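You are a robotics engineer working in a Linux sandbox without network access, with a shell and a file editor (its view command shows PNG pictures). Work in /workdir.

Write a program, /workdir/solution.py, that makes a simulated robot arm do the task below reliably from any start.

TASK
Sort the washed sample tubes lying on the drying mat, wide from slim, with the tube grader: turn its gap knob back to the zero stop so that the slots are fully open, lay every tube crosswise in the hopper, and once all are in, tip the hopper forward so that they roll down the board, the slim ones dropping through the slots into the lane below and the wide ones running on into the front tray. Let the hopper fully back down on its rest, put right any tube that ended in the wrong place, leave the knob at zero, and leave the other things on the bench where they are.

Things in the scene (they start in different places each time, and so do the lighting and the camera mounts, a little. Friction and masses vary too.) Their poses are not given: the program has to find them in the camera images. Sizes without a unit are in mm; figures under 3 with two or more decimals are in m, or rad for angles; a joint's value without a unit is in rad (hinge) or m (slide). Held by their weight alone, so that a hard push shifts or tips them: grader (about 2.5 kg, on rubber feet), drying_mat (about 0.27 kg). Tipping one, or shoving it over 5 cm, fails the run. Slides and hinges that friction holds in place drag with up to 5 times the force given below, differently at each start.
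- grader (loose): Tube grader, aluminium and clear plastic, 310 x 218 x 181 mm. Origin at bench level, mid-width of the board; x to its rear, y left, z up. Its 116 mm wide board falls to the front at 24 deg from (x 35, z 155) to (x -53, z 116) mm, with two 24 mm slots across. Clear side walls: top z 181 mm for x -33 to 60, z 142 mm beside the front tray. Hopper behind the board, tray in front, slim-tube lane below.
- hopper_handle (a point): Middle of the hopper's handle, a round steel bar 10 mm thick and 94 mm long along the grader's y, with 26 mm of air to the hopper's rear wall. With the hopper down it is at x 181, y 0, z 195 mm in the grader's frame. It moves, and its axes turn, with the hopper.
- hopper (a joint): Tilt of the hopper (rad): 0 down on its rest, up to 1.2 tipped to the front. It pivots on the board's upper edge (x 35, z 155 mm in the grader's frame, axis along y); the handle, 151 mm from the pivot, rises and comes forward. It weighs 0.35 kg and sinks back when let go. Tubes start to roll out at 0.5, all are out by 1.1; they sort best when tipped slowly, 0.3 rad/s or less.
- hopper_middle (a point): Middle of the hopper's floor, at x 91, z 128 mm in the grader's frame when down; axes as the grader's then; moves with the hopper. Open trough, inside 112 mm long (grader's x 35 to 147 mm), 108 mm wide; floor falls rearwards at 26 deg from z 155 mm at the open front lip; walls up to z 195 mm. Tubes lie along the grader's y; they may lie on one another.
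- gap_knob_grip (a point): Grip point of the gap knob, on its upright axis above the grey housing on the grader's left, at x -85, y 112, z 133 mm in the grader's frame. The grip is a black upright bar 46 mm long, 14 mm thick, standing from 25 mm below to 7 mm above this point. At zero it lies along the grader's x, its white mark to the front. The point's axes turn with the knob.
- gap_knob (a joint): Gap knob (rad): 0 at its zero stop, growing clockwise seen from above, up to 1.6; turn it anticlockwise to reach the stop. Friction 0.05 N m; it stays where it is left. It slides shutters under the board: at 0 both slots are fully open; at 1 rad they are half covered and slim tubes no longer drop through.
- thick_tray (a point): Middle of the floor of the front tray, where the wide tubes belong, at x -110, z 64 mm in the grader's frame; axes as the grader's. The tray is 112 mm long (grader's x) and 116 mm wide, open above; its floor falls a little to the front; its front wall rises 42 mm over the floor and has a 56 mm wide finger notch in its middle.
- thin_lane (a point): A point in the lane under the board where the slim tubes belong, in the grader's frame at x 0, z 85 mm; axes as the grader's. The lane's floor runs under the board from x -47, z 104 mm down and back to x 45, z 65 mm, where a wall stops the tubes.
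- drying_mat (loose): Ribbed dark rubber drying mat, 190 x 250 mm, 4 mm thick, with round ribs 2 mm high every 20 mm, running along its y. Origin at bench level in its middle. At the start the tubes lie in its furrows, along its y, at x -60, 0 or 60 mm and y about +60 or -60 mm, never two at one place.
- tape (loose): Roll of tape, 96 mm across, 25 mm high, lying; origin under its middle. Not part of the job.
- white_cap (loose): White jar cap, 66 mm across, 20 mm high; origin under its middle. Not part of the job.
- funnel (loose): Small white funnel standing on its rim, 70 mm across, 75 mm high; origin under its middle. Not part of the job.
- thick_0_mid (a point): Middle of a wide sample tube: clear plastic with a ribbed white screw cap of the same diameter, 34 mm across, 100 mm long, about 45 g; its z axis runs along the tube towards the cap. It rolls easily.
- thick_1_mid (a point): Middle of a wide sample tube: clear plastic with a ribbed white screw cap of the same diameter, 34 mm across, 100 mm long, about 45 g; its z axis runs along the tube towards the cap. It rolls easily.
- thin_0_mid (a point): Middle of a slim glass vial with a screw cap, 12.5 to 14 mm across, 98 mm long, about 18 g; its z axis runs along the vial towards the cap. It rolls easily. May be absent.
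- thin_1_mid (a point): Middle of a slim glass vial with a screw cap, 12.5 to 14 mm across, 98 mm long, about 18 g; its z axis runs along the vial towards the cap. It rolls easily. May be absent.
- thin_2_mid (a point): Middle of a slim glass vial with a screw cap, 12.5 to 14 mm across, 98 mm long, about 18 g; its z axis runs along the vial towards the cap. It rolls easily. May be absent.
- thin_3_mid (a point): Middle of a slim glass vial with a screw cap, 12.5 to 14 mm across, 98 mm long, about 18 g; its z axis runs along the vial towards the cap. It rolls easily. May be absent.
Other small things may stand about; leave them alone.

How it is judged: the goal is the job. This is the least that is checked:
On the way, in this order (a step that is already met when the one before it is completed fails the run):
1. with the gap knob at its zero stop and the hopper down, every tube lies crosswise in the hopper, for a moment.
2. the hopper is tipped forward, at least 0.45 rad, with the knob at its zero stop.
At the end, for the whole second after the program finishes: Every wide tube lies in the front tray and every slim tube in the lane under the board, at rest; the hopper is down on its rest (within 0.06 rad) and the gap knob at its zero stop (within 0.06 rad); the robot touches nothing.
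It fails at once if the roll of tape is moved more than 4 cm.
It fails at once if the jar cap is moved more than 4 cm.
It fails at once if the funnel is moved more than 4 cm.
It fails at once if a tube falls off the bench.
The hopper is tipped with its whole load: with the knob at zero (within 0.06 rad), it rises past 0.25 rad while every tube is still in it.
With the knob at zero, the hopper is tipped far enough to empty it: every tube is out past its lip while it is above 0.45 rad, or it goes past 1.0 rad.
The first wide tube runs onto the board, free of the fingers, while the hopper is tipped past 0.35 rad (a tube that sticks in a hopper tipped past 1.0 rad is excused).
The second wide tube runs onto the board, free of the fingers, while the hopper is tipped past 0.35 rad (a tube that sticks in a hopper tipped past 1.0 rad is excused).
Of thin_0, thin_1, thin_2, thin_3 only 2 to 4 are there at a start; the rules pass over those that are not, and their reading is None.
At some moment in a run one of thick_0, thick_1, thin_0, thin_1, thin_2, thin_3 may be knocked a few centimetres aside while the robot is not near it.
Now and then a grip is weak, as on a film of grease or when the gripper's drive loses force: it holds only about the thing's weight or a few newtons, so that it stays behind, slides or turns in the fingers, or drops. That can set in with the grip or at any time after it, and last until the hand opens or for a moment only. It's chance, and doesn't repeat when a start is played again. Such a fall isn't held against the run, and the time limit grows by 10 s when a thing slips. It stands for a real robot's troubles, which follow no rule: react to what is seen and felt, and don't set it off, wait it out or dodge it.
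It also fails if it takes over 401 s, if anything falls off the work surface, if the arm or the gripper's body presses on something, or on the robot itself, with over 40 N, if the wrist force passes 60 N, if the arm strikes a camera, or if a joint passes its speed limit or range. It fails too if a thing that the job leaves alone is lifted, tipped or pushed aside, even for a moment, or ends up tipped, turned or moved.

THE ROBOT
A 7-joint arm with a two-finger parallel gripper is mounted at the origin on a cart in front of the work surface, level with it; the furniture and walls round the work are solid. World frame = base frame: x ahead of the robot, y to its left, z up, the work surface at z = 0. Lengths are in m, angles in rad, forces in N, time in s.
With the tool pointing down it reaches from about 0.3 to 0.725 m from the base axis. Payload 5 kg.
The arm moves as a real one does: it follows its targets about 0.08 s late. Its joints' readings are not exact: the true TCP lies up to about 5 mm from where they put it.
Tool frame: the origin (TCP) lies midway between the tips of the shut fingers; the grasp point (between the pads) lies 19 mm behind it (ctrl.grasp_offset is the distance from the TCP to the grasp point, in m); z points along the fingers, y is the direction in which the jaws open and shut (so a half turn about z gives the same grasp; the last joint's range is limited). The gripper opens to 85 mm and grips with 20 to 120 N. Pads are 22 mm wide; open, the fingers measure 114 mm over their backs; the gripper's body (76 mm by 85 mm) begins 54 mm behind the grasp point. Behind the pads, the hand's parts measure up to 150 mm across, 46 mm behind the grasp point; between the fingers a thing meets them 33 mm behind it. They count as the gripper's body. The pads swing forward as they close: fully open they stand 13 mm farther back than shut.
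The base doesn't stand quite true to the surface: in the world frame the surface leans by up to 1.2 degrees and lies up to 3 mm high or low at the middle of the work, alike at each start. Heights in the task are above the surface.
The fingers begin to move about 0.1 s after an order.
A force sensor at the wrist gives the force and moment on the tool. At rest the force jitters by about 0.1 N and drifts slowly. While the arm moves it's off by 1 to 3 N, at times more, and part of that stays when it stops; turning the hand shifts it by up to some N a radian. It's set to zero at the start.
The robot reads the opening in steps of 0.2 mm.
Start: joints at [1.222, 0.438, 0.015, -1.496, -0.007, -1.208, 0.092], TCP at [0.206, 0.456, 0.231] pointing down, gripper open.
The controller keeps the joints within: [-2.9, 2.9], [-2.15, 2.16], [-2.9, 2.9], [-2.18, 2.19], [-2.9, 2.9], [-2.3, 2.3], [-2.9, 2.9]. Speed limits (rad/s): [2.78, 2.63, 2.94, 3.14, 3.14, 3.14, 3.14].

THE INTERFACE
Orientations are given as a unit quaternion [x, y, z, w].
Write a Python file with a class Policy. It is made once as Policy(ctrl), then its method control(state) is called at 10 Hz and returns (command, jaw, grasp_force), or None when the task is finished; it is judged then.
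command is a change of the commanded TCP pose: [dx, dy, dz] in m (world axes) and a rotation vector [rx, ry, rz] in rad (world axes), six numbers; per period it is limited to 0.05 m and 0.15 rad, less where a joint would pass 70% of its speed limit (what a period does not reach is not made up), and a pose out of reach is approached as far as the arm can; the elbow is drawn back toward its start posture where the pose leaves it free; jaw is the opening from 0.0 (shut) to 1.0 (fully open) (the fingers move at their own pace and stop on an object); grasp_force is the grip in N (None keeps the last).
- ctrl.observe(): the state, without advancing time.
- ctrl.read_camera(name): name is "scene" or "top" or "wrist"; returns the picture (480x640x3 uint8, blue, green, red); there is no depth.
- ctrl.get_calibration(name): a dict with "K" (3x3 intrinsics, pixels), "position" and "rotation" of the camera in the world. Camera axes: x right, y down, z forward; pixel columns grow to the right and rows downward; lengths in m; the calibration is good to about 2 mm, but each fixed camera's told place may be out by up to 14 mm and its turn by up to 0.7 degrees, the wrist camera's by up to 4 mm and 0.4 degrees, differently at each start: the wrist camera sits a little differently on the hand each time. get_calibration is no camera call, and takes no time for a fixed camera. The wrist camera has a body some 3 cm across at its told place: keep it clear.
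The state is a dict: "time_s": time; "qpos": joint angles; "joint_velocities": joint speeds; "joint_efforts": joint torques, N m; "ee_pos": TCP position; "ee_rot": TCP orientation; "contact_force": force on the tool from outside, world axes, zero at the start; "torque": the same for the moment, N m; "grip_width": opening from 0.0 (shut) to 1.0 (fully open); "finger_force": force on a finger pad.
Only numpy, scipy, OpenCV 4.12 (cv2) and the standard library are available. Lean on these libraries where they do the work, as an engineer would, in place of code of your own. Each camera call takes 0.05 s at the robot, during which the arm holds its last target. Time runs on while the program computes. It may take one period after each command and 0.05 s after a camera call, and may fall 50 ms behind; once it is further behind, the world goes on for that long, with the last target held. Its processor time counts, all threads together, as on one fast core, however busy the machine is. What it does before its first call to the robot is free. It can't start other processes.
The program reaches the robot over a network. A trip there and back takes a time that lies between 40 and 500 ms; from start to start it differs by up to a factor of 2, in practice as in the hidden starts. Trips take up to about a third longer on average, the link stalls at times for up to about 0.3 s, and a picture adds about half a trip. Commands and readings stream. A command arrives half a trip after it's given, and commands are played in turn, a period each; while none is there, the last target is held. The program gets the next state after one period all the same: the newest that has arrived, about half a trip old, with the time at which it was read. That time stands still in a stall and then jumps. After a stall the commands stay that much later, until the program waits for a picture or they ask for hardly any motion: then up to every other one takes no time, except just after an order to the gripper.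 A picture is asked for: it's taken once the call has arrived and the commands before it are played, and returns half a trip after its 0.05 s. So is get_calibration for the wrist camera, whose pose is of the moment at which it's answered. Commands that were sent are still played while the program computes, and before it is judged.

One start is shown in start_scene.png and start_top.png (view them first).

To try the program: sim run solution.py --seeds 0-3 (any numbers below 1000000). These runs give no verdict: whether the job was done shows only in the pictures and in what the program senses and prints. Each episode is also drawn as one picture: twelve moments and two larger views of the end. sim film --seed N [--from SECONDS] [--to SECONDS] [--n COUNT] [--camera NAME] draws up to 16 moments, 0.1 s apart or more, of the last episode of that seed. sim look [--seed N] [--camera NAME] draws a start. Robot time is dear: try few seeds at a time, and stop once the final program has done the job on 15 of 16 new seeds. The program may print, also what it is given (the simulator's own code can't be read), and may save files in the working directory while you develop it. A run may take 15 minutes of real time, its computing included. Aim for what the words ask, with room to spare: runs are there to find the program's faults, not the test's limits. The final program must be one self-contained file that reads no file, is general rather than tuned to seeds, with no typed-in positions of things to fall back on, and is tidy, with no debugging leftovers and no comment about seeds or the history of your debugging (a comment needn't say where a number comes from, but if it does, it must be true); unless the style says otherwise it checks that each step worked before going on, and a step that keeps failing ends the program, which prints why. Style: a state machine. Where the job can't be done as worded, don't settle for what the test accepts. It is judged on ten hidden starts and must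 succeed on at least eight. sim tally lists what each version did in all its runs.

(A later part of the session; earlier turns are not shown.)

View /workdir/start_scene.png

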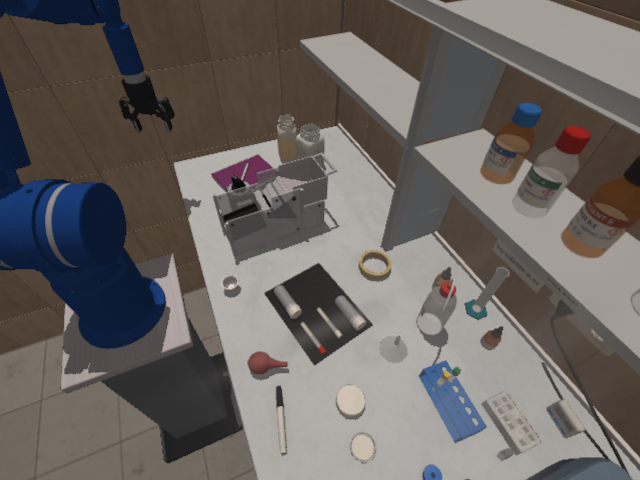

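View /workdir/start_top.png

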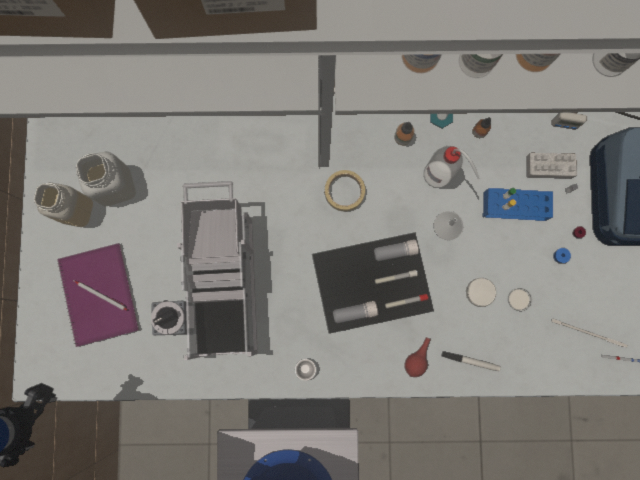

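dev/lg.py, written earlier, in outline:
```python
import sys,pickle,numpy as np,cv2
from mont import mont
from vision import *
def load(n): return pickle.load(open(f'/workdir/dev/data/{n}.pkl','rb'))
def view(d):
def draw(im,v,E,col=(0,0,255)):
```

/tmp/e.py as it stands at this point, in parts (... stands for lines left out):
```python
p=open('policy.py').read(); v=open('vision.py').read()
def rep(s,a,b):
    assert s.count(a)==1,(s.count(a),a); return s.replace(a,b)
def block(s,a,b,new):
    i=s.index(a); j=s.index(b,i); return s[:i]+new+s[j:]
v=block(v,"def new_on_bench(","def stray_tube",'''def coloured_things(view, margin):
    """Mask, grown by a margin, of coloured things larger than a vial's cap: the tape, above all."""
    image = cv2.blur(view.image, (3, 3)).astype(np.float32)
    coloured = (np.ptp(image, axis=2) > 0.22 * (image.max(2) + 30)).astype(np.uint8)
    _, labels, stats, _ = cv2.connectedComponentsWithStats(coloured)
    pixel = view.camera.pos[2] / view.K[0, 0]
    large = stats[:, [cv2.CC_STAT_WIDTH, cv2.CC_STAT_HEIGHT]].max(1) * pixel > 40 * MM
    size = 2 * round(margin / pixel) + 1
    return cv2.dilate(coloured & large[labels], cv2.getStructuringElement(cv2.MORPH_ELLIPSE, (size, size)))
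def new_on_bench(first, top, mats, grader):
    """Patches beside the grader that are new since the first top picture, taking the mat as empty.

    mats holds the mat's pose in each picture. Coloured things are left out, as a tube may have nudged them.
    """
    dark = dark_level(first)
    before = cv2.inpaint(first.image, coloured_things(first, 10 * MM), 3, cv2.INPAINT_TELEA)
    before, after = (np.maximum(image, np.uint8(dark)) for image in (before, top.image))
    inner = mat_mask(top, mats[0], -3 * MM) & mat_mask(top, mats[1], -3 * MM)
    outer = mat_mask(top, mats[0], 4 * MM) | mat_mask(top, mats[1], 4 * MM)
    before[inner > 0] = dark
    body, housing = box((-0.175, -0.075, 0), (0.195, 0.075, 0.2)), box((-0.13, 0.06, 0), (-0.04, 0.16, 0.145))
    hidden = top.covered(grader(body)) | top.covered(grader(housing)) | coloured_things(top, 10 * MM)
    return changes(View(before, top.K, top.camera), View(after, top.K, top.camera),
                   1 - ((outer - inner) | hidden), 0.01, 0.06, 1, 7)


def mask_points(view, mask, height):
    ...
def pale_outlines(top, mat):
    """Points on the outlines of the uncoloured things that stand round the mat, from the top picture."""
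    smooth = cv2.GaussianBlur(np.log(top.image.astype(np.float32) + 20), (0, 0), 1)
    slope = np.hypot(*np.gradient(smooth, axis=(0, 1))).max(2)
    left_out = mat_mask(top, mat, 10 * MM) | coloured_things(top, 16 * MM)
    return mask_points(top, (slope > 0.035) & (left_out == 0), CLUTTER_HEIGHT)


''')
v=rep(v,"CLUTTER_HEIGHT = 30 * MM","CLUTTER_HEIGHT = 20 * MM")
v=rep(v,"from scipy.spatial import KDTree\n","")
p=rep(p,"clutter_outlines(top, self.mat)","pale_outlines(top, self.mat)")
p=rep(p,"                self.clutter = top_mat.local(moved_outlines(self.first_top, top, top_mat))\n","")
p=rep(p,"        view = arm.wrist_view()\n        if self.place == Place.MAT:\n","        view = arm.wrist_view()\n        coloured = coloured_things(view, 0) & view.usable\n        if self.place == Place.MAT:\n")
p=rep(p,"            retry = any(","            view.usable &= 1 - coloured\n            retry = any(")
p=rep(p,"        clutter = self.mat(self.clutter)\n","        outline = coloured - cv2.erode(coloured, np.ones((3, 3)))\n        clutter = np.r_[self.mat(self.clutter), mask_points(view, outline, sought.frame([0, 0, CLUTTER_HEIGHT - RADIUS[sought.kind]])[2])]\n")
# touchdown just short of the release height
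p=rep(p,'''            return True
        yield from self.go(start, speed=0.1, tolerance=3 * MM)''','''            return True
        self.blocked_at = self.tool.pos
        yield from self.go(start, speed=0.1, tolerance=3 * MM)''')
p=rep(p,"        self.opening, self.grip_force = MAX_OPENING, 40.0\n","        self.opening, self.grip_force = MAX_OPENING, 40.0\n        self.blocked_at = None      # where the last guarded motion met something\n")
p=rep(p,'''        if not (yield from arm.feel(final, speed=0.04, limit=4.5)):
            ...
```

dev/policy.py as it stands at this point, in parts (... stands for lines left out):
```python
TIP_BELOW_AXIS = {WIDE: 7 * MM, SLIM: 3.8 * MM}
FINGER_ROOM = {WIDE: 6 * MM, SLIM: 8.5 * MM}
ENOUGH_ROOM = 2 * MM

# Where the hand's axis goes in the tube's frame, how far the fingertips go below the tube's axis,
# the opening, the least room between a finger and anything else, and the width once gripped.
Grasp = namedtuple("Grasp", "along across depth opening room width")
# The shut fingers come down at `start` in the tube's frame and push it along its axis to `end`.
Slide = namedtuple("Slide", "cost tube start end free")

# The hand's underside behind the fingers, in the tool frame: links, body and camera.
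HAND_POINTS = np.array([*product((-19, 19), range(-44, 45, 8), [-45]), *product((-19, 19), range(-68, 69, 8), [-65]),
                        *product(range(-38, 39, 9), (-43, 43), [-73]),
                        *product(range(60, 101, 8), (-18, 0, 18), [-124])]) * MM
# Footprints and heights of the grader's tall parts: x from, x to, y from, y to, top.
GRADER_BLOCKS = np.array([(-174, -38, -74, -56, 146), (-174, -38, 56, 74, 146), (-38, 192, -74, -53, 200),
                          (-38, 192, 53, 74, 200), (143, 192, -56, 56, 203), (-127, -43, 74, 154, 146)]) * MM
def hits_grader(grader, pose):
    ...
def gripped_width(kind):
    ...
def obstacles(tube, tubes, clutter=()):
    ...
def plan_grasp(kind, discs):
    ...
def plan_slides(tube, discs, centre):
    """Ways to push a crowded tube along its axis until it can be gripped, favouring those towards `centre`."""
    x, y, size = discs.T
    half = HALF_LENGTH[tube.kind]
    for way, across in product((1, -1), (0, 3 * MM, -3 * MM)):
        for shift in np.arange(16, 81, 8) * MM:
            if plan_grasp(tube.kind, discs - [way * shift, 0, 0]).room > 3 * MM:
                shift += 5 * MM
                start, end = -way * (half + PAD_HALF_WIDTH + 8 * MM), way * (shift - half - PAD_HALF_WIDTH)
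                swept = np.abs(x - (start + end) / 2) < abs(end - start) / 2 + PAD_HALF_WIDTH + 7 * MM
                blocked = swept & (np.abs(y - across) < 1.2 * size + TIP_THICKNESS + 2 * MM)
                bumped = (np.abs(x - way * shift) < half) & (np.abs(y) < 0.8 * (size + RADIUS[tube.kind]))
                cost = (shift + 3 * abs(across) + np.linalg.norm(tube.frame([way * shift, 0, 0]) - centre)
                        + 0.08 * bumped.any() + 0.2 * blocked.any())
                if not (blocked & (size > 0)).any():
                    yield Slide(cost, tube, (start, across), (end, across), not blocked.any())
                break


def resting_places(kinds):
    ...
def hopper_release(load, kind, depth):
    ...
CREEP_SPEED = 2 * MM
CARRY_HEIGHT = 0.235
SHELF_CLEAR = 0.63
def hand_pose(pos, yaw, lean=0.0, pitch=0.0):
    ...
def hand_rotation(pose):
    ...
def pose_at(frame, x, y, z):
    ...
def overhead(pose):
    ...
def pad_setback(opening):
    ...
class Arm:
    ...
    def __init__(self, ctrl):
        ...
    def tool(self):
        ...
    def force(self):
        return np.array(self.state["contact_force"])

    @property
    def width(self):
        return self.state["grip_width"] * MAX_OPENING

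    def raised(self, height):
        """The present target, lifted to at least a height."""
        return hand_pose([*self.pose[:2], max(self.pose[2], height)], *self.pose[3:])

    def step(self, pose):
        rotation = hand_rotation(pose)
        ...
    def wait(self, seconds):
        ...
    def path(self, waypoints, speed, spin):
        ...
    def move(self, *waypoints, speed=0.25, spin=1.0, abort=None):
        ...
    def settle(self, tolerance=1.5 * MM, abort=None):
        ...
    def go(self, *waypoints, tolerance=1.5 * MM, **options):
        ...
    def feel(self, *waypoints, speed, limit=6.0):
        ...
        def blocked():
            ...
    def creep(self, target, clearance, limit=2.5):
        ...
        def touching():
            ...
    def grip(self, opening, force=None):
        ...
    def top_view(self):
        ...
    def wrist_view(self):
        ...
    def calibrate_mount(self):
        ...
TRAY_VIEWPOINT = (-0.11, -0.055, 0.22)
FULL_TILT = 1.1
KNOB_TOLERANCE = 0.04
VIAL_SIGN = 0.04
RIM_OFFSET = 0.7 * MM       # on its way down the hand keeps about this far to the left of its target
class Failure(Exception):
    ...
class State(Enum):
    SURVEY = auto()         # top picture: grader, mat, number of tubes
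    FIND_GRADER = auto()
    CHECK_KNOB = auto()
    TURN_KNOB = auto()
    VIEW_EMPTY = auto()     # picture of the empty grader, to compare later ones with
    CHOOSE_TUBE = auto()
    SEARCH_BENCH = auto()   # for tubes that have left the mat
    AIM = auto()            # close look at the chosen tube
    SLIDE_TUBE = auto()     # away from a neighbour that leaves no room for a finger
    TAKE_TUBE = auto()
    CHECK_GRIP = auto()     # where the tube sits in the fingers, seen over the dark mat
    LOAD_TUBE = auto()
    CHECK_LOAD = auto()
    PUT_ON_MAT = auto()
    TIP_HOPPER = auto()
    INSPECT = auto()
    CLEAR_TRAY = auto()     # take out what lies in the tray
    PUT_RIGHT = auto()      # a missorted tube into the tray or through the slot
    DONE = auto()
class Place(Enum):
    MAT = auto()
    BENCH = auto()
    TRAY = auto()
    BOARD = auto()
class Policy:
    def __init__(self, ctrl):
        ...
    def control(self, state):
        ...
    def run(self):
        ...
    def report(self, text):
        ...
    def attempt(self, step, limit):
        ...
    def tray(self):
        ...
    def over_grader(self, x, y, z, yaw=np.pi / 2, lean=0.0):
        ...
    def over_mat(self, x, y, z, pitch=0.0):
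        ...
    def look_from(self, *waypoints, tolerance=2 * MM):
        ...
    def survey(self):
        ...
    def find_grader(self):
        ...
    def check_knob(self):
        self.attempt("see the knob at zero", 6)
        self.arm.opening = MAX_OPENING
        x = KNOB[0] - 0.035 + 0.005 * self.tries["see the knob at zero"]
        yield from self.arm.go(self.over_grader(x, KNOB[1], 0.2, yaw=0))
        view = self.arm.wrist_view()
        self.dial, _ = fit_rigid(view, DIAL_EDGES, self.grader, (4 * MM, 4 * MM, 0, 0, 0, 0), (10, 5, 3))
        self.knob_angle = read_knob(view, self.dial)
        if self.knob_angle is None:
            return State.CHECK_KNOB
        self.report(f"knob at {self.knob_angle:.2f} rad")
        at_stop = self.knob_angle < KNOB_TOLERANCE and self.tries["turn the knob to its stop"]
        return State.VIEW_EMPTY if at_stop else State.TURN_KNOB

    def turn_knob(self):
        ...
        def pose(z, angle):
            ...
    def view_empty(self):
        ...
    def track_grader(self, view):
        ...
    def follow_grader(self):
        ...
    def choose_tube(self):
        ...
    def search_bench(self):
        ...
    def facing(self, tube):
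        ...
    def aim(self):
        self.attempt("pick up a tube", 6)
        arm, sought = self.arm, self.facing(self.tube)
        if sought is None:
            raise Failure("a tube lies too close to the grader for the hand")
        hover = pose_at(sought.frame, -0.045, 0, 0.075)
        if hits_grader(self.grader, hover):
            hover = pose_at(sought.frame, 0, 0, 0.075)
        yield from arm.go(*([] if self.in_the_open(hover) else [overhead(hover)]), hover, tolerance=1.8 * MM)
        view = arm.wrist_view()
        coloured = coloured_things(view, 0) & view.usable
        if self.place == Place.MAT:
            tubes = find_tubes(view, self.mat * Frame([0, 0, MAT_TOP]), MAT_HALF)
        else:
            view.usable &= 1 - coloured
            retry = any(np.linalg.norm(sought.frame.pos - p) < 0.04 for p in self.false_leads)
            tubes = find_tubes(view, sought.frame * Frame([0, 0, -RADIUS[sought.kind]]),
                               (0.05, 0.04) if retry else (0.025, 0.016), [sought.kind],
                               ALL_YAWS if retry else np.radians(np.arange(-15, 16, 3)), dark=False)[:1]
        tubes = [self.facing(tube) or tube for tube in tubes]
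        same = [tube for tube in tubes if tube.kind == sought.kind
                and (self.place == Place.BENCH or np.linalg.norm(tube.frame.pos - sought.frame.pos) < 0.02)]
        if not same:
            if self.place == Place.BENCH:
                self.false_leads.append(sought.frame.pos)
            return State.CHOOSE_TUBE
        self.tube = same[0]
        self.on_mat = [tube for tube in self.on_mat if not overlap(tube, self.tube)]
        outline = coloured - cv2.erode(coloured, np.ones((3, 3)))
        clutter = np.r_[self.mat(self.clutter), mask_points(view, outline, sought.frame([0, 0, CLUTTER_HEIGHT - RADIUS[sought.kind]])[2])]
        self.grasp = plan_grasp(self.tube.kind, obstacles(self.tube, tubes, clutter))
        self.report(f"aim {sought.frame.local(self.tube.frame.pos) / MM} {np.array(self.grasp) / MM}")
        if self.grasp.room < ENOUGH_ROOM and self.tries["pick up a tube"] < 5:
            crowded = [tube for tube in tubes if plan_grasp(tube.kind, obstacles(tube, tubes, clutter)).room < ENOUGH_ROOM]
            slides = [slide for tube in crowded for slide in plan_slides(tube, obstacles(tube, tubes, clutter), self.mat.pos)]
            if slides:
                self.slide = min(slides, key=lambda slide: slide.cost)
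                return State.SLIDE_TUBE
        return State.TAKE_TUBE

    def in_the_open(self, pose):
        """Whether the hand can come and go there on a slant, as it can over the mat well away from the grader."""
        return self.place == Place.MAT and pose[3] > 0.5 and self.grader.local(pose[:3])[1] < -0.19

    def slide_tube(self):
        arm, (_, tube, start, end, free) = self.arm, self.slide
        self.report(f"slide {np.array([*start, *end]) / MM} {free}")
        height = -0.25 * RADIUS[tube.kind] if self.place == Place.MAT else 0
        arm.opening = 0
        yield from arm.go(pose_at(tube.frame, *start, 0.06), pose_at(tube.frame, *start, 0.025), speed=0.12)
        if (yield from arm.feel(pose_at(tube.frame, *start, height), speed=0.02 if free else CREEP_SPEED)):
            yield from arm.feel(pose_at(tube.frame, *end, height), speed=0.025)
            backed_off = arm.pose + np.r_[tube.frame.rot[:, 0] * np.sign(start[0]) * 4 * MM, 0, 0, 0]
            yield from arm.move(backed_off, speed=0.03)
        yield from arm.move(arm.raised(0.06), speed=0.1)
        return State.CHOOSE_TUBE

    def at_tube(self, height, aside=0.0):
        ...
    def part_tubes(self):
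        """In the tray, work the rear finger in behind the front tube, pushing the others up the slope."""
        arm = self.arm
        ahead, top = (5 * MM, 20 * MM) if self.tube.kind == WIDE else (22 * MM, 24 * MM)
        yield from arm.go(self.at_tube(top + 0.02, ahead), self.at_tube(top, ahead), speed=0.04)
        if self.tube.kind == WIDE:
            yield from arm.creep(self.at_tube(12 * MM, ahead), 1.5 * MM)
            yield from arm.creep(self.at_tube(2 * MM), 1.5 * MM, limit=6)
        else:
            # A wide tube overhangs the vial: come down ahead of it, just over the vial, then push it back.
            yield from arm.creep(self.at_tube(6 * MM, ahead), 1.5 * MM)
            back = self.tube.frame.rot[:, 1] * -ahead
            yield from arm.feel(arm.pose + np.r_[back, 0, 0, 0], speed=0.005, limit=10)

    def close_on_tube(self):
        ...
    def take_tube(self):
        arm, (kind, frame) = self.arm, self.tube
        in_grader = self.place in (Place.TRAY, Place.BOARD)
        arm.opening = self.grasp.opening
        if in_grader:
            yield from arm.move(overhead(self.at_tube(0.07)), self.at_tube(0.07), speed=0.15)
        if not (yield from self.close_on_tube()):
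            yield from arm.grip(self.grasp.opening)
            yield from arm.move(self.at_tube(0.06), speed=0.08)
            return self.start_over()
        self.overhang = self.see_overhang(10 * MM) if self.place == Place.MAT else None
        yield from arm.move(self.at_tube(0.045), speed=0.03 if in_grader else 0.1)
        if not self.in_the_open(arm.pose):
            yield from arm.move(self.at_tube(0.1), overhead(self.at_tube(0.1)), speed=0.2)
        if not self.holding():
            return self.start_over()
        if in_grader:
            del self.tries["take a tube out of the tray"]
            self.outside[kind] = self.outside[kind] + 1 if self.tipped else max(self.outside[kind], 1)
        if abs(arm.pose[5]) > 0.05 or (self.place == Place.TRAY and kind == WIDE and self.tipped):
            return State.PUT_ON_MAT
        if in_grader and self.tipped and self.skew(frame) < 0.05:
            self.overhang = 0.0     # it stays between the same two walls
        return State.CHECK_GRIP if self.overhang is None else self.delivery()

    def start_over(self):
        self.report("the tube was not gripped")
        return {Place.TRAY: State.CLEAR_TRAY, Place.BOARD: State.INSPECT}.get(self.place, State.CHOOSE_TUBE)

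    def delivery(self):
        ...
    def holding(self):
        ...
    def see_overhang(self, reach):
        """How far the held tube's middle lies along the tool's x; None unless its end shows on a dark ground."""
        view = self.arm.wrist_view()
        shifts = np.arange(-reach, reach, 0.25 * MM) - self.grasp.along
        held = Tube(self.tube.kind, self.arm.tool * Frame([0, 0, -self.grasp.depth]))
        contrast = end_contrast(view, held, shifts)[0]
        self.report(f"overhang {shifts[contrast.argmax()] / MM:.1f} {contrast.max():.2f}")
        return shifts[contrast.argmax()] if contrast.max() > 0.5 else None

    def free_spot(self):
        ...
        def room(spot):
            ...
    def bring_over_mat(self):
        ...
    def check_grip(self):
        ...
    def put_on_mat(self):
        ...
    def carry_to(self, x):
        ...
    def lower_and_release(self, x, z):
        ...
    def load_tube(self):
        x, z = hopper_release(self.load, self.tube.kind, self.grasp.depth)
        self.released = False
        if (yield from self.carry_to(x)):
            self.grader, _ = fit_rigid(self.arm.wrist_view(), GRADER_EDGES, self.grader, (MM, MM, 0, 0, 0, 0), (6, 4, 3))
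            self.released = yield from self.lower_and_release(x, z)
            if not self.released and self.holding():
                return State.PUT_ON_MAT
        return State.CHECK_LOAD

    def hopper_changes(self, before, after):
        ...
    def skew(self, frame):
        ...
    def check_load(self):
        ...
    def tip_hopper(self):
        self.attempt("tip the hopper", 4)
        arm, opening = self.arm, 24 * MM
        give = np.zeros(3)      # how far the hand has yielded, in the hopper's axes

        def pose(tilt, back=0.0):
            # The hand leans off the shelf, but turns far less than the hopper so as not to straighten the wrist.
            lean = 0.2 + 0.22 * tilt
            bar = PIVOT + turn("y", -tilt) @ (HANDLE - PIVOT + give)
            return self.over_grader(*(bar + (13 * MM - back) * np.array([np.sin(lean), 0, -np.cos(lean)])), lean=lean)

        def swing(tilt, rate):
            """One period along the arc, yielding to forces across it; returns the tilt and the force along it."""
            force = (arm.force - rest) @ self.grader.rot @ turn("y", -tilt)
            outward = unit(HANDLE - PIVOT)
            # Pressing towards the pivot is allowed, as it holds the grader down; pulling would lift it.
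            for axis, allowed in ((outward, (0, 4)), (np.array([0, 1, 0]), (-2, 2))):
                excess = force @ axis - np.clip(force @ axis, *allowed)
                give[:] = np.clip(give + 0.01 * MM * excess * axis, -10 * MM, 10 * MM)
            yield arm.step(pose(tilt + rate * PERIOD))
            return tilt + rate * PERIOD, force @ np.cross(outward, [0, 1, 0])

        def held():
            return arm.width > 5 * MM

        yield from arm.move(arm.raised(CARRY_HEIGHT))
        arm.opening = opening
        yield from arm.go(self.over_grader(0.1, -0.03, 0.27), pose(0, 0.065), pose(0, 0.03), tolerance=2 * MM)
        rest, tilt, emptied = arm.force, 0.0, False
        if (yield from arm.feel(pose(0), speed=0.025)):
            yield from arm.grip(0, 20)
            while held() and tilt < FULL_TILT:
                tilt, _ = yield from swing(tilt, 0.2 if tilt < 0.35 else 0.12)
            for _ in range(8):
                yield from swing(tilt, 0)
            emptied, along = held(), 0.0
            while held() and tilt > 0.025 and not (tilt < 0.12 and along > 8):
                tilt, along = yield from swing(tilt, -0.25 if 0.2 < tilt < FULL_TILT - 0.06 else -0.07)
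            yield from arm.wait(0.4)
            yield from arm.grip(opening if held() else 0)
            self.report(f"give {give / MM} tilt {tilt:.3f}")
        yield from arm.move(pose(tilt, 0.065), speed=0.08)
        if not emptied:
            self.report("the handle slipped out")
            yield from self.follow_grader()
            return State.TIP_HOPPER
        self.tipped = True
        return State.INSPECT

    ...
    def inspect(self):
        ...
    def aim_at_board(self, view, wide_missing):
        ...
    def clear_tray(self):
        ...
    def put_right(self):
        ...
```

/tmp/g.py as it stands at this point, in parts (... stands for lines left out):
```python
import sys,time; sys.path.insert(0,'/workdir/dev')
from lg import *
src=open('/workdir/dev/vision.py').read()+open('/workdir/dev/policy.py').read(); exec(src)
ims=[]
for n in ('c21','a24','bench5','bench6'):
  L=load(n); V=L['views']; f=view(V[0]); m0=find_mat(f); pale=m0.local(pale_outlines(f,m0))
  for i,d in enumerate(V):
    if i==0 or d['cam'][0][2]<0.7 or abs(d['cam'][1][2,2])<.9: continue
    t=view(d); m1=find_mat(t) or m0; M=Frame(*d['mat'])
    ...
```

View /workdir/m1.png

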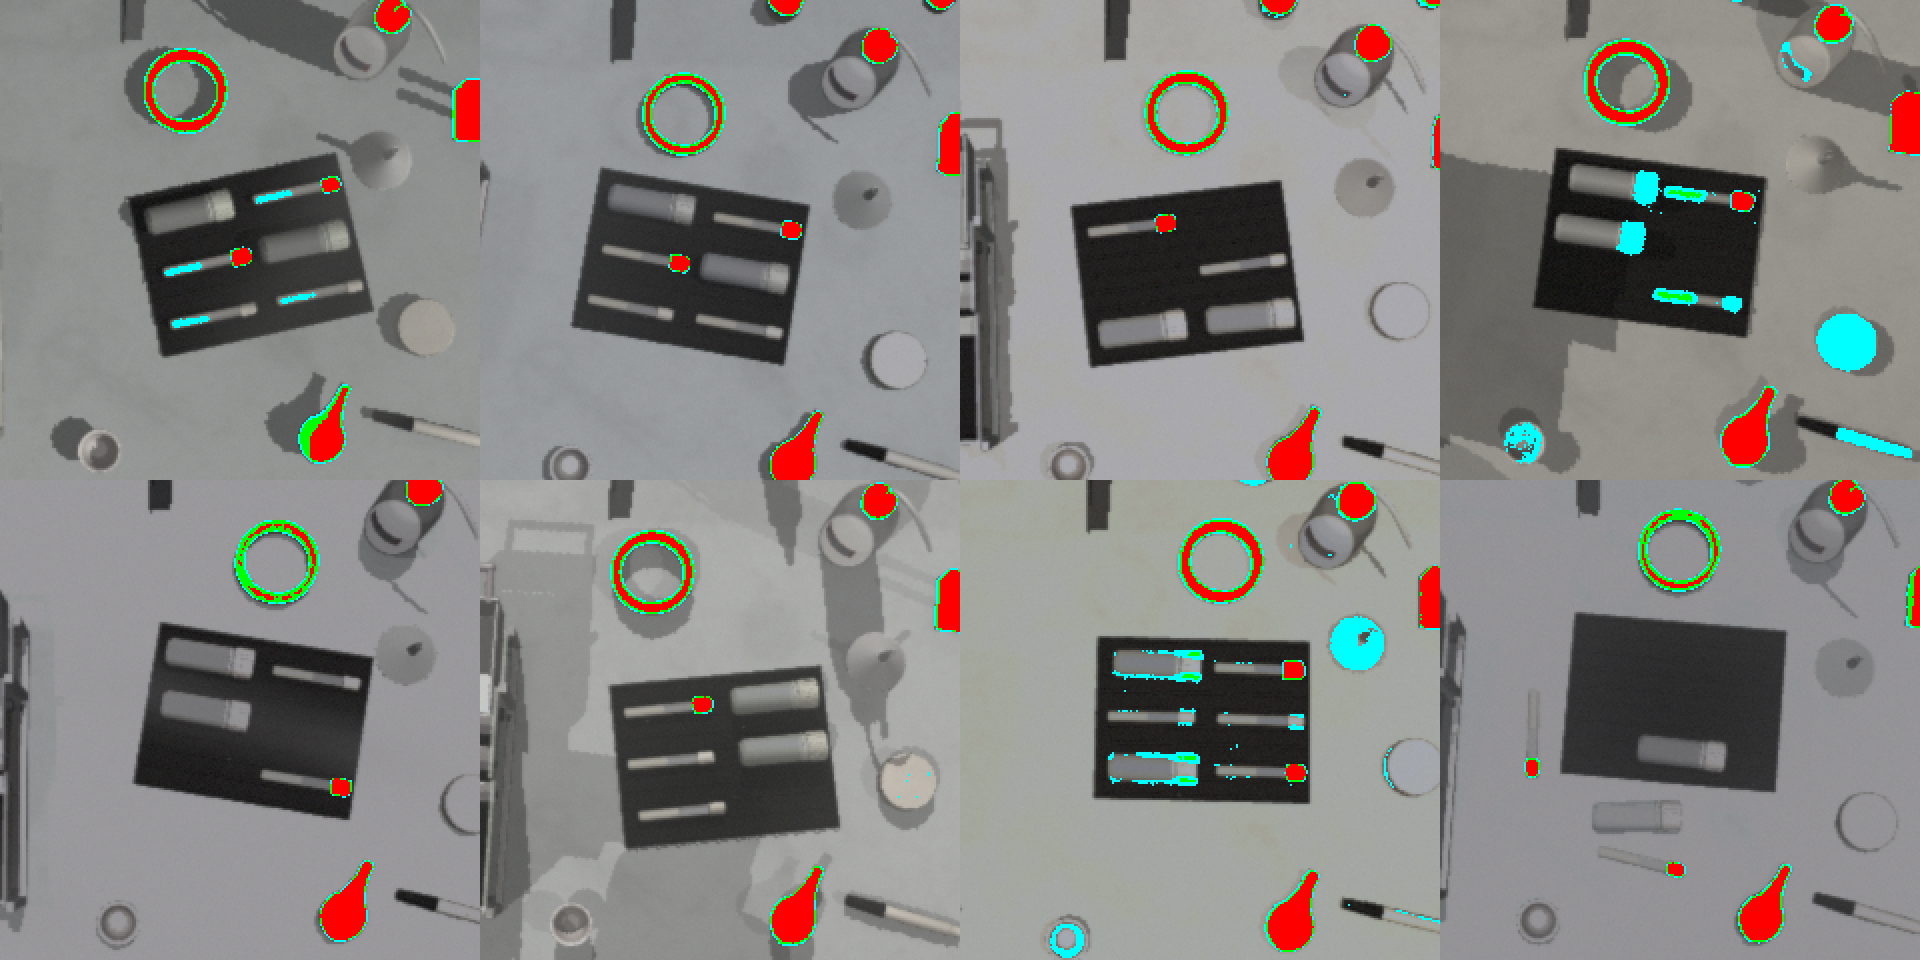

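```bash
cd /workdir/dev; cat > /tmp/e.py <<'E'
p=open('policy.py').read(); v=open('vision.py').read()
def rep(s,a,b):
    assert s.count(a)==1,(s.count(a),a); return s.replace(a,b)
v=rep(v,'''larger than a vial's cap: the tape, above all."""
    image = cv2.blur(view.image, (3, 3)).astype(np.float32)
    coloured = (np.ptp(image, axis=2) > 0.22 * (image.max(2) + 30)).astype(np.uint8)''','''longer than any coloured part of a vial, such as the tape."""
    white = np.median(view.image[view.gray >= np.percentile(view.gray, 70)], axis=0)
    image = cv2.blur(view.image, (3, 3)) * (white.mean() / white)
    coloured = (np.ptp(image, axis=2) > 0.13 * (image.max(2) + 30)).astype(np.uint8)''')
v=rep(v,"* pixel > 40 * MM","* pixel > 65 * MM")
v=rep(v,"coloured_things(top, 16 * MM)","coloured_things(top, 35 * MM)")
v=rep(v,"coloured_things(top, 10 * MM)","coloured_things(top, 5 * MM)")
v=rep(v,"coloured_things(first, 10 * MM)","coloured_things(first, 8 * MM)")
p=rep(p,'''Slide = namedtuple("Slide", "cost tube start end free")''','''Slide = namedtuple("Slide", "cost tube start end free goal")''')
p=rep(p,'''to `end`.
''','''to `end`,
# which should leave it at `goal`. `free` says that nothing is known to be in their way.
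''')
p=rep(p,'''                cost = (shift + 3 * abs(across) + np.linalg.norm(tube.frame([way * shift, 0, 0]) - centre)
''','''                goal = Tube(tube.kind, tube.frame * Frame([way * shift, 0, 0]))
                cost = (shift + 3 * abs(across) + np.linalg.norm(goal.frame.pos - centre)
''')
p=rep(p,"not blocked.any())\n","not blocked.any(), goal)\n")
p=rep(p,"(_, tube, start, end, free) = self.arm","(_, tube, start, end, free, _) = self.arm")
a=p.index('        if self.grasp.room < ENOUGH_ROOM and self.tries["pick up a tube"] < 5:'); b=p.index("    def in_the_open")
p=p[:a]+'''        if self.grasp.room < ENOUGH_ROOM and self.tries["pick up a tube"] < 5:
            self.slide = min(self.possible_slides(tubes, clutter), key=lambda slide: slide.cost, default=None)
            if self.slide is not None:
                return State.SLIDE_TUBE
        return State.TAKE_TUBE

    def possible_slides(self, tubes, clutter):
        for tube in tubes:
            discs = obstacles(tube, tubes, clutter)
            if plan_grasp(tube.kind, discs).room < ENOUGH_ROOM:
                for slide in plan_slides(tube, discs, self.mat.pos):
                    # From the bench, a tube would not climb the mat's edge but shove the mat along.
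                    on_mat = (np.abs(self.mat.local(axis_points(slide.goal))[:, :2]) < MAT_HALF).all(1).any()
                    if self.place == Place.MAT or not on_mat:
                        yield slide

'''+p[b:]
open('policy.py','w').write(p); open('vision.py','w').write(v)
E
python3 /tmp/e.py; python3 /tmp/g.py; cat > /tmp/g3.py <<'E'
import sys; sys.path.insert(0,'/workdir/dev')
from lg import *
src=open('/workdir/dev/vision.py').read()+open('/workdir/dev/policy.py').read(); exec(src)
for n in ('a20','c21','a22','a23','a24','a25','a8','a2','a4'):
    L=load(n); out=[]
    for d in L['views']:
        if d['state']=='AIM':
            v=view(d); c=coloured_things(v,0)&v.usable; M=Frame(*d['mat'])
            P=M.local(mask_points(v,c,M.pos[2]+.02)); out.append((int(c.sum()),int((np.abs(P[:,:2])<MAT_HALF).all(1).sum())))
    print(n,out)
E
python3 /tmp/g3.py
```

View /workdir/m1.png

```text
c21 31 0.18 [(array([ 709.9, -215.7, 2759.7]), 116, 3703)]
     [-30.    1.6   7.   41.8   2.8  32. ]
c21 34 0.18 [(array([ 661.4, -198. , 2753.8]), 96, 2978), (array([  91.7,  117.6, 1572.1]), 90, 776)]
     [16.   0.6  7.  43.9  4.9 32. ]
c21 37 0.18 [(array([  91.6,  117.4, 1599.9]), 90, 800)]
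c21 40 0.18 [(array([  93.5,  117. , 1572.7]), 90, 793)]
c21 43 0.18 [(array([ 704. , -116.1,  740. ]), 95, 1191), (array([  91.6,  116.8, 1601.2]), 90, 824)]
a24 21 0.19 [(array([ 649. , -196.7, 1361.4]), 114, 3294)]
     [ 0.   1.2  7.  38.5 -1.7 32. ]
a24 24 0.18 [(array([ 638.7, -223.9, 1361.3]), 122, 3415)]
     [-8.   1.1  7.  42.7  3.7 32. ]
bench5 12 0.17 [(array([ 336.4, -142.6, 1494.3]), 110, 5321), (array([ 415.4, -250.2, 1407.9]), 106, 3408), (array([  91. ,   98.7, 2572.8]), 109, 2635), (array([185.4, 384.7, 529.8]), 213, 1621), (array([ 456.1,  -35.5, 3037.5]), 101, 1511), (array([ 256.3,  608.1, 2489.9]), 64, 817)]
bench6 10 0.17 [(array([ 379.1, -150.2, 1635.8]), 106, 5101), (array([ 479.9, -200.4, 1521.3]), 107, 3500), (array([496.4, -26.6,  31. ]), 100, 1415)]
a20 [(14654, 0), (0, 0), (6252, 0), (4975, 0), (5294, 0), (6465, 0)]
c21 [(14174, 0), (7926, 0), (3651, 0), (5181, 0), (0, 0), (11574, 0), (14765, 0), (13592, 0), (13297, 0), (14179, 0)]
a22 [(0, 0), (7446, 0), (0, 0), (7698, 0), (8277, 0), (7650, 0)]
a23 [(8736, 0), (16516, 0), (8745, 0), (0, 0)]
a24 [(6526, 0), (8756, 0), (7512, 0), (12147, 0), (14168, 0), (7415, 0)]
a25 [(0, 0), (0, 0), (2593, 0), (0, 0), (10674, 0)]
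a8 [(9482, 0), (0, 0), (6025, 0), (7061, 0), (14959, 0), (7914, 0)]
a2 [(0, 0), (0, 0), (6993, 0), (10300, 0), (10322, 0), (7569, 0)]
a4 [(0, 0), (14644, 0), (7329, 0), (9401, 0), (0, 0)]
```

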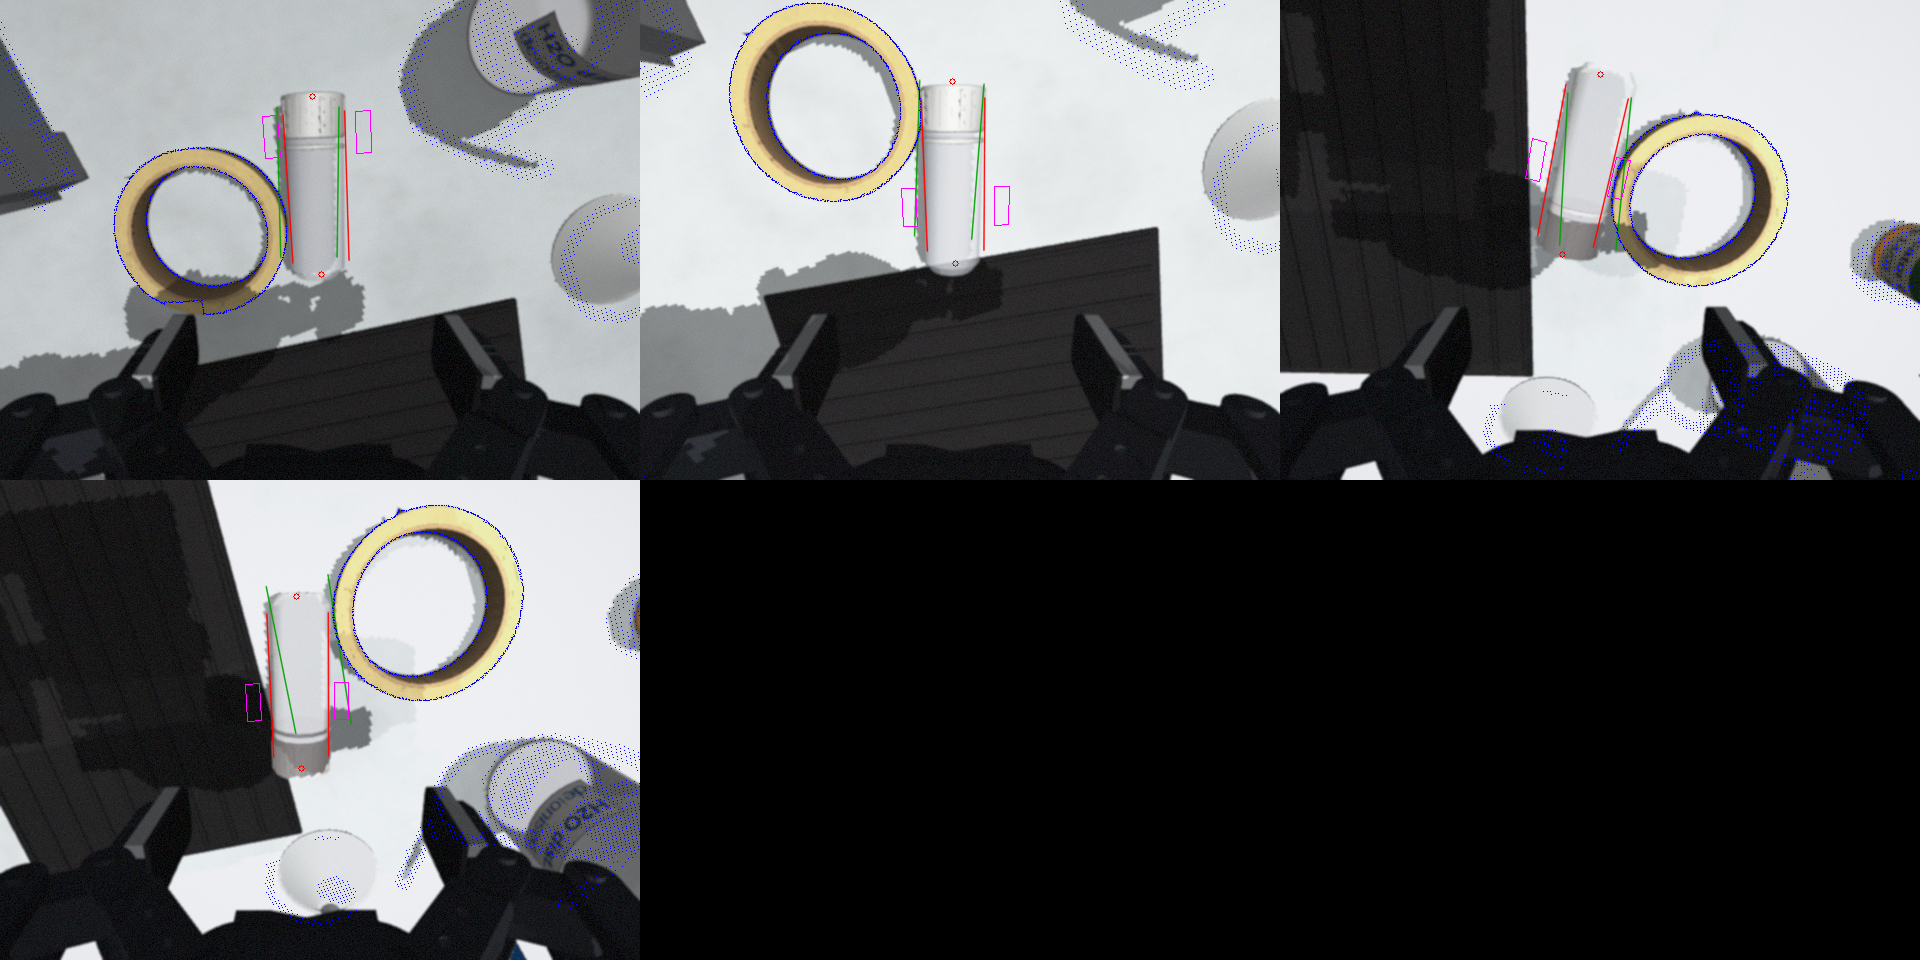

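```bash
cd /workdir/dev; cp policy.py policy_v2.py; cat > /tmp/e.py <<'E'
import re
p=open('policy.py').read(); v=open('vision.py').read()
def rep(s,a,b):
    assert s.count(a)==1,(s.count(a),a); return s.replace(a,b)
p=re.sub(r'\n +self\.report\(f"(track|mat|aim|slide|overhang|tray|give) .*','',p)
p=rep(p,'''    def raised(self, height):''','''    @property
    def firm(self):
        """Whether the pads press on something about as hard as they were told to."""
        return self.state["finger_force"] > 0.4 * self.grip_force

    def raised(self, height):''')
p=rep(p,'''        if not (yield from self.close_on_tube()):
            yield from arm.grip(self.grasp.opening)
            yield from arm.move(self.at_tube(0.06), speed=0.08)
            return self.start_over()
        self.overhang = self.see_overhang(10 * MM) if self.place == Place.MAT else None
''','''        gripped = yield from self.close_on_tube()
        self.overhang = self.see_overhang(10 * MM) if gripped and self.place == Place.MAT else None
        if not (gripped and arm.firm):
            yield from arm.grip(self.grasp.opening)
            yield from arm.move(self.at_tube(0.06), speed=0.08)
            return self.start_over()
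''')
p=rep(p,"            return arm.width > 5 * MM\n","            return arm.width > 5 * MM and arm.firm\n")
p=rep(p,"arm.grip(opening if held() else 0)","arm.grip(opening if arm.width > 5 * MM else 0)")
p=rep(p,'self.report("the tube was not gripped")','self.report("no firm grip on the tube")')
p=rep(p,'self.report("the handle slipped out")','self.report("the grip on the handle did not hold")')
p=rep(p,'''        clutter = np.r_[self.mat(self.clutter), mask_points(view, outline, sought.frame([0, 0, CLUTTER_HEIGHT - RADIUS[sought.kind]])[2])]
''','''        height = sought.frame.pos[2] - RADIUS[sought.kind] + CLUTTER_HEIGHT
        clutter = np.r_[self.mat(self.clutter), mask_points(view, outline, height)]
''')
p=rep(p,'''            self.grader, _ = fit_rigid(self.arm.wrist_view(), GRADER_EDGES, self.grader, (MM, MM, 0, 0, 0, 0), (6, 4, 3))
''','''            view = self.arm.wrist_view()
            self.grader, _ = fit_rigid(view, GRADER_EDGES, self.grader, (MM, MM, 0, 0, 0, 0), (6, 4, 3))
''')
p=rep(p,'''        """In the tray, work the rear finger in behind the front tube, pushing the others up the slope."""''','''        """In the tray, work the rear finger in behind the front tube, pushing the others up the slope.

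        Between two wide tubes that touch, friction may stop the finger; the grasp then fails.
        """''')
open('policy.py','w').write(p); open('vision.py','w').write(v)
E
python3 /tmp/e.py; cat vision.py policy.py > ../solution.py; cd ..; awk 'length>120{print FILENAME": "FNR": "length}' solution.py; wc -l solution.py; grep -n "report(" solution.py; python3 - <<'E'
import re,ast
s=open('/workdir/solution.py').read(); t=ast.parse(s)
names=set()
for n in ast.walk(t):
    if isinstance(n,(ast.FunctionDef,ast.ClassDef)): names.add(n.name)
for n in t.body:
    if isinstance(n,ast.Assign):
        for x in ast.walk(n.targets[0]):
            if isinstance(x,ast.Name): names.add(x.id)
names|=set(re.findall(r'self\.(\w+)',s))
print([n for n in names if len(re.findall(r'\b'+n+r'\b',s))<2 and n.upper() not in s])
E
sed -n '/^class Policy/,$p' solution.py | sed -n 110,330p
```

```text
1473 solution.py
915:                self.report(state.name)
917:            self.report("done: the tubes are sorted")
919:            self.report(f"giving up in {state.name}: {failure}")
921:    def report(self, text):
961:        self.report(f"{self.outside[WIDE]} wide and {self.outside[SLIM]} slim tubes")
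984:        self.report(f"knob at {self.knob_angle:.2f} rad")
1073:        self.report(f"not found within reach on the bench: {dict(+self.outside)}")
1226:        self.report("no firm grip on the tube")
1262:            self.report("the tube slipped out")
1287:            self.report("the tube slipped out")
1303:            self.report("the tube caught on the way down")
1339:                self.report("a tube seems to lie askew in the hopper")
1341:            self.report("the tube does not show in the hopper")
1346:            self.report("a tube has run into the tray too early")
1395:            self.report("the grip on the handle did not hold")
1408:            self.report("the hopper does not look empty and down")
1419:            self.report("the tray does not hold just the wide tubes")
1439:                self.report(f"a {kind} tube is stuck on the board")
['__call__', 'control', '__mul__']
        yield from arm.go(pose(KNOB_TOP + 15 * MM, self.knob_angle), tolerance=2.5 * MM)
        if (yield from arm.feel(pose(height, self.knob_angle), speed=0.04)):
            yield from arm.grip(0, 25)
            yield from arm.move(pose(height, min(0.08, self.knob_angle)), spin=0.6, speed=0.05)
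            # A little past zero, so that the stop sets the angle; the fingers give that much.
            yield from arm.move(pose(height, -0.03), spin=0.2, speed=0.05)
            yield from arm.wait(0.6)
            yield from arm.grip(opening)
        yield from arm.move(pose(0.18, 0) if arm.pose[3] > self.grader.yaw else arm.raised(0.185), speed=0.1)
        return State.CHECK_KNOB

    def view_empty(self):
        self.viewpoint = self.over_grader(0.03, -0.035, 0.275)
        self.empty_view = self.last_view = yield from self.look_from(self.viewpoint, tolerance=1.3 * MM)
        self.grader = self.viewed_grader = self.track_grader(self.empty_view)
        return State.CHOOSE_TUBE

    def track_grader(self, view):
        grader, share = fit_rigid(view, GRADER_EDGES, self.grader, (3 * MM, 3 * MM, 0, 0, 0, 0.01), (10, 6, 3))
        return grader if share > 0.4 else self.grader

    def follow_grader(self):
        """A picture from the viewpoint, which is moved along with the grader if that has shifted."""
        view = yield from self.look_from(self.viewpoint, tolerance=1.3 * MM)
        self.grader = self.track_grader(view)
        shift = self.grader * self.viewed_grader.inverse()
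        moved = hand_pose(shift(self.viewpoint[:3]), self.viewpoint[3] + shift.yaw)
        if np.linalg.norm(moved[:3] - self.viewpoint[:3]) < 1.5 * MM:
            return view
        self.viewpoint, self.viewed_grader = moved, self.grader
        return (yield from self.look_from(moved, tolerance=1.3 * MM))

    # ---- picking up

    def choose_tube(self):
        view = yield from self.look_from(self.over_mat(0, 0, CARRY_HEIGHT), tolerance=2.5 * MM)
        mat, share = locate(view, MAT_EDGES, self.mat)
        if share < 0.5:
            self.attempt("measure the mat", 3)
            return State.CHOOSE_TUBE
        self.mat = mat
        self.on_mat = find_tubes(view, self.mat * Frame([0, 0, MAT_TOP]), MAT_HALF)
        self.outside |= Counter(tube.kind for tube in self.on_mat)
        if self.clearing:
            return State.CLEAR_TRAY
        if self.on_mat:
            # The wide tubes go in first, to lie at the hopper's rear and follow the slim ones down the board.
            self.tube = max(self.on_mat, key=lambda tube: (
                RADIUS[tube.kind], plan_grasp(tube.kind, obstacles(tube, self.on_mat)).room))
            self.place = Place.MAT
            return State.AIM
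        if +self.outside:
            return State.SEARCH_BENCH
        return State.INSPECT if self.tipped else State.TIP_HOPPER

    def search_bench(self):
        """With the arm back at its start, and so its shadow too, a stray tube is what is new in the top picture."""
        self.attempt("fetch a tube from the bench", 5)
        arm = self.arm
        via = hand_pose(self.grader([0, 0, 0.3]), self.home[3])
        above_home = hand_pose([*self.home[:2], 0.3], self.home[3])
        yield from arm.go(arm.raised(0.28), via, above_home, self.home, tolerance=2 * MM)
        top = arm.top_view()
        yield from arm.move(above_home, via)
        # The mat, which both cameras have measured, takes out the top camera's calibration error.
        top_mat = find_mat(top) or self.first_mat
        to_world = self.mat * top_mat.inverse()
        patches = new_on_bench(self.first_top, top, (self.first_mat, top_mat), to_world.inverse() * self.grader)
        for patch in sorted(patches, key=lambda patch: abs(patch.length - 0.105)):
            if patch.area < 700 * MM ** 2 or not 0.06 < patch.length < 0.25:
                continue
            kind, frame = stray_tube(top, patch, +self.outside)
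            frame = to_world * frame
            in_reach = REACH[0] < np.hypot(*frame.pos[:2]) < REACH[1] and frame.pos[0] > self.grader([-0.25, 0, 0])[0]
            self.tube, self.place = self.facing(Tube(kind, frame)), Place.BENCH
            if in_reach and self.tube and sum(np.linalg.norm(frame.pos - p) < 0.03 for p in self.false_leads) < 2:
                return State.AIM
        self.report(f"not found within reach on the bench: {dict(+self.outside)}")
        self.missing, self.outside = self.missing + self.outside, Counter()
        return State.INSPECT if self.tipped else State.TIP_HOPPER

    def facing(self, tube):
        """The tube with its x axis the way the hand's can go: camera to the left if the grader allows.

        None if the hand has no room either way.
        """
        ends = [tube.frame, tube.frame * Frame(rot=turn("z", np.pi))]
        for frame in sorted(ends, key=lambda frame: abs(frame.yaw - 0.6)):
            if abs(frame.yaw) < 2.2 and not hits_grader(self.grader, pose_at(frame, 0, 0, -TIP_BELOW_AXIS[tube.kind])):
                return Tube(tube.kind, frame)
        return None

    def aim(self):
        self.attempt("pick up a tube", 6)
        arm, sought = self.arm, self.facing(self.tube)
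        if sought is None:
            raise Failure("a tube lies too close to the grader for the hand")
        hover = pose_at(sought.frame, -0.045, 0, 0.075)
        if hits_grader(self.grader, hover):
            hover = pose_at(sought.frame, 0, 0, 0.075)
        yield from arm.go(*([] if self.in_the_open(hover) else [overhead(hover)]), hover, tolerance=1.8 * MM)
        view = arm.wrist_view()
        coloured = coloured_things(view, 0) & view.usable
        if self.place == Place.MAT:
            tubes = find_tubes(view, self.mat * Frame([0, 0, MAT_TOP]), MAT_HALF)
        else:
            view.usable &= 1 - coloured
            retry = any(np.linalg.norm(sought.frame.pos - p) < 0.04 for p in self.false_leads)
            tubes = find_tubes(view, sought.frame * Frame([0, 0, -RADIUS[sought.kind]]),
                               (0.05, 0.04) if retry else (0.025, 0.016), [sought.kind],
                               ALL_YAWS if retry else np.radians(np.arange(-15, 16, 3)), dark=False)[:1]
        tubes = [self.facing(tube) or tube for tube in tubes]
        same = [tube for tube in tubes if tube.kind == sought.kind
                and (self.place == Place.BENCH or np.linalg.norm(tube.frame.pos - sought.frame.pos) < 0.02)]
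        if not same:
            if self.place == Place.BENCH:
                self.false_leads.append(sought.frame.pos)
            return State.CHOOSE_TUBE
        self.tube = same[0]
        self.on_mat = [tube for tube in self.on_mat if not overlap(tube, self.tube)]
        outline = coloured - cv2.erode(coloured, np.ones((3, 3)))
        height = sought.frame.pos[2] - RADIUS[sought.kind] + CLUTTER_HEIGHT
        clutter = np.r_[self.mat(self.clutter), mask_points(view, outline, height)]
        self.grasp = plan_grasp(self.tube.kind, obstacles(self.tube, tubes, clutter))
        if self.grasp.room < ENOUGH_ROOM and self.tries["pick up a tube"] < 5:
            self.slide = min(self.possible_slides(tubes, clutter), key=lambda slide: slide.cost, default=None)
            if self.slide is not None:
                return State.SLIDE_TUBE
        return State.TAKE_TUBE

    def possible_slides(self, tubes, clutter):
        for tube in tubes:
            discs = obstacles(tube, tubes, clutter)
            if plan_grasp(tube.kind, discs).room < ENOUGH_ROOM:
                for slide in plan_slides(tube, discs, self.mat.pos):
                    # From the bench, a tube would not climb the mat's edge but shove the mat along.
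                    on_mat = (np.abs(self.mat.local(axis_points(slide.goal))[:, :2]) < MAT_HALF).all(1).any()
                    if self.place == Place.MAT or not on_mat:
                        yield slide

    def in_the_open(self, pose):
        """Whether the hand can come and go there on a slant, as it can over the mat well away from the grader."""
        return self.place == Place.MAT and pose[3] > 0.5 and self.grader.local(pose[:3])[1] < -0.19

    def slide_tube(self):
        arm, (_, tube, start, end, free, _) = self.arm, self.slide
        height = -0.25 * RADIUS[tube.kind] if self.place == Place.MAT else 0
        arm.opening = 0
        yield from arm.go(pose_at(tube.frame, *start, 0.06), pose_at(tube.frame, *start, 0.025), speed=0.12)
        if (yield from arm.feel(pose_at(tube.frame, *start, height), speed=0.02 if free else CREEP_SPEED)):
            yield from arm.feel(pose_at(tube.frame, *end, height), speed=0.025)
            backed_off = arm.pose + np.r_[tube.frame.rot[:, 0] * np.sign(start[0]) * 4 * MM, 0, 0, 0]
            yield from arm.move(backed_off, speed=0.03)
        yield from arm.move(arm.raised(0.06), speed=0.1)
        return State.CHOOSE_TUBE

    def at_tube(self, height, aside=0.0):
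        """The hand placed so that its fingertips, once they grip, are at a height over the tube's axis."""
        grasp = self.grasp
        return pose_at(self.tube.frame, grasp.along, grasp.across + aside, height - pad_setback(grasp.width))

    def part_tubes(self):
        """In the tray, work the rear finger in behind the front tube, pushing the others up the slope.

        Between two wide tubes that touch, friction may stop the finger; the grasp then fails.
        """
        arm = self.arm
        ahead, top = (5 * MM, 20 * MM) if self.tube.kind == WIDE else (22 * MM, 24 * MM)
        yield from arm.go(self.at_tube(top + 0.02, ahead), self.at_tube(top, ahead), speed=0.04)
        if self.tube.kind == WIDE:
            yield from arm.creep(self.at_tube(12 * MM, ahead), 1.5 * MM)
            yield from arm.creep(self.at_tube(2 * MM), 1.5 * MM, limit=6)
        else:
            # A wide tube overhangs the vial: come down ahead of it, just over the vial, then push it back.
            yield from arm.creep(self.at_tube(6 * MM, ahead), 1.5 * MM)
            back = self.tube.frame.rot[:, 1] * -ahead
            yield from arm.feel(arm.pose + np.r_[back, 0, 0, 0], speed=0.005, limit=10)

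    def close_on_tube(self):
        """Lower the open fingers round the tube and close them; False if they didn't get down or hold nothing."""
        arm, grasp, kind = self.arm, self.grasp, self.tube.kind
        crowded = grasp.room < ENOUGH_ROOM
        routine = self.place == Place.MAT or (self.place, kind) == (Place.BENCH, WIDE)
        if crowded and self.place == Place.TRAY:
            yield from self.part_tubes()
        else:
            yield from arm.go(self.at_tube(0.035 if crowded else RADIUS[kind] + 10 * MM), speed=0.12)
        if routine and not crowded and self.tries["pick up a tube"] <= 2:
            if not (yield from arm.feel(self.at_tube(-grasp.depth), speed=0.03 if grasp.room > 3.5 * MM else 0.008)):
                return False
            yield from arm.grip(0, 40)
            return self.holding()
        # A fingertip may meet something hard, so the depth is found by touch.
        if not crowded:
            yield from arm.go(self.at_tube(RADIUS[kind] + 3 * MM), speed=0.03)
        swing = pad_setback(grasp.opening) - pad_setback(grasp.width)
        yield from arm.creep(self.at_tube(-8 * MM if kind == WIDE else -12 * MM), 1.5 * MM + swing)
        self.grasp = grasp._replace(depth=-self.tube.frame.local(arm.pose[:3])[2] - pad_setback(grasp.width))
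        if self.grasp.depth < 0:
            return False    # closing on the tube's shoulders would wedge the hand upwards
        yield from arm.grip(0, 20)
        return self.holding()

    def take_tube(self):
        arm, (kind, frame) = self.arm, self.tube
        in_grader = self.place in (Place.TRAY, Place.BOARD)
        arm.opening = self.grasp.opening
        if in_grader:
            yield from arm.move(overhead(self.at_tube(0.07)), self.at_tube(0.07), speed=0.15)
        gripped = yield from self.close_on_tube()
        self.overhang = self.see_overhang(10 * MM) if gripped and self.place == Place.MAT else None
        if not (gripped and arm.firm):
            yield from arm.grip(self.grasp.opening)
            yield from arm.move(self.at_tube(0.06), speed=0.08)
            return self.start_over()
        yield from arm.move(self.at_tube(0.045), speed=0.03 if in_grader else 0.1)
        if not self.in_the_open(arm.pose):
            yield from arm.move(self.at_tube(0.1), overhead(self.at_tube(0.1)), speed=0.2)
        if not self.holding():
            return self.start_over()
        if in_grader:
```

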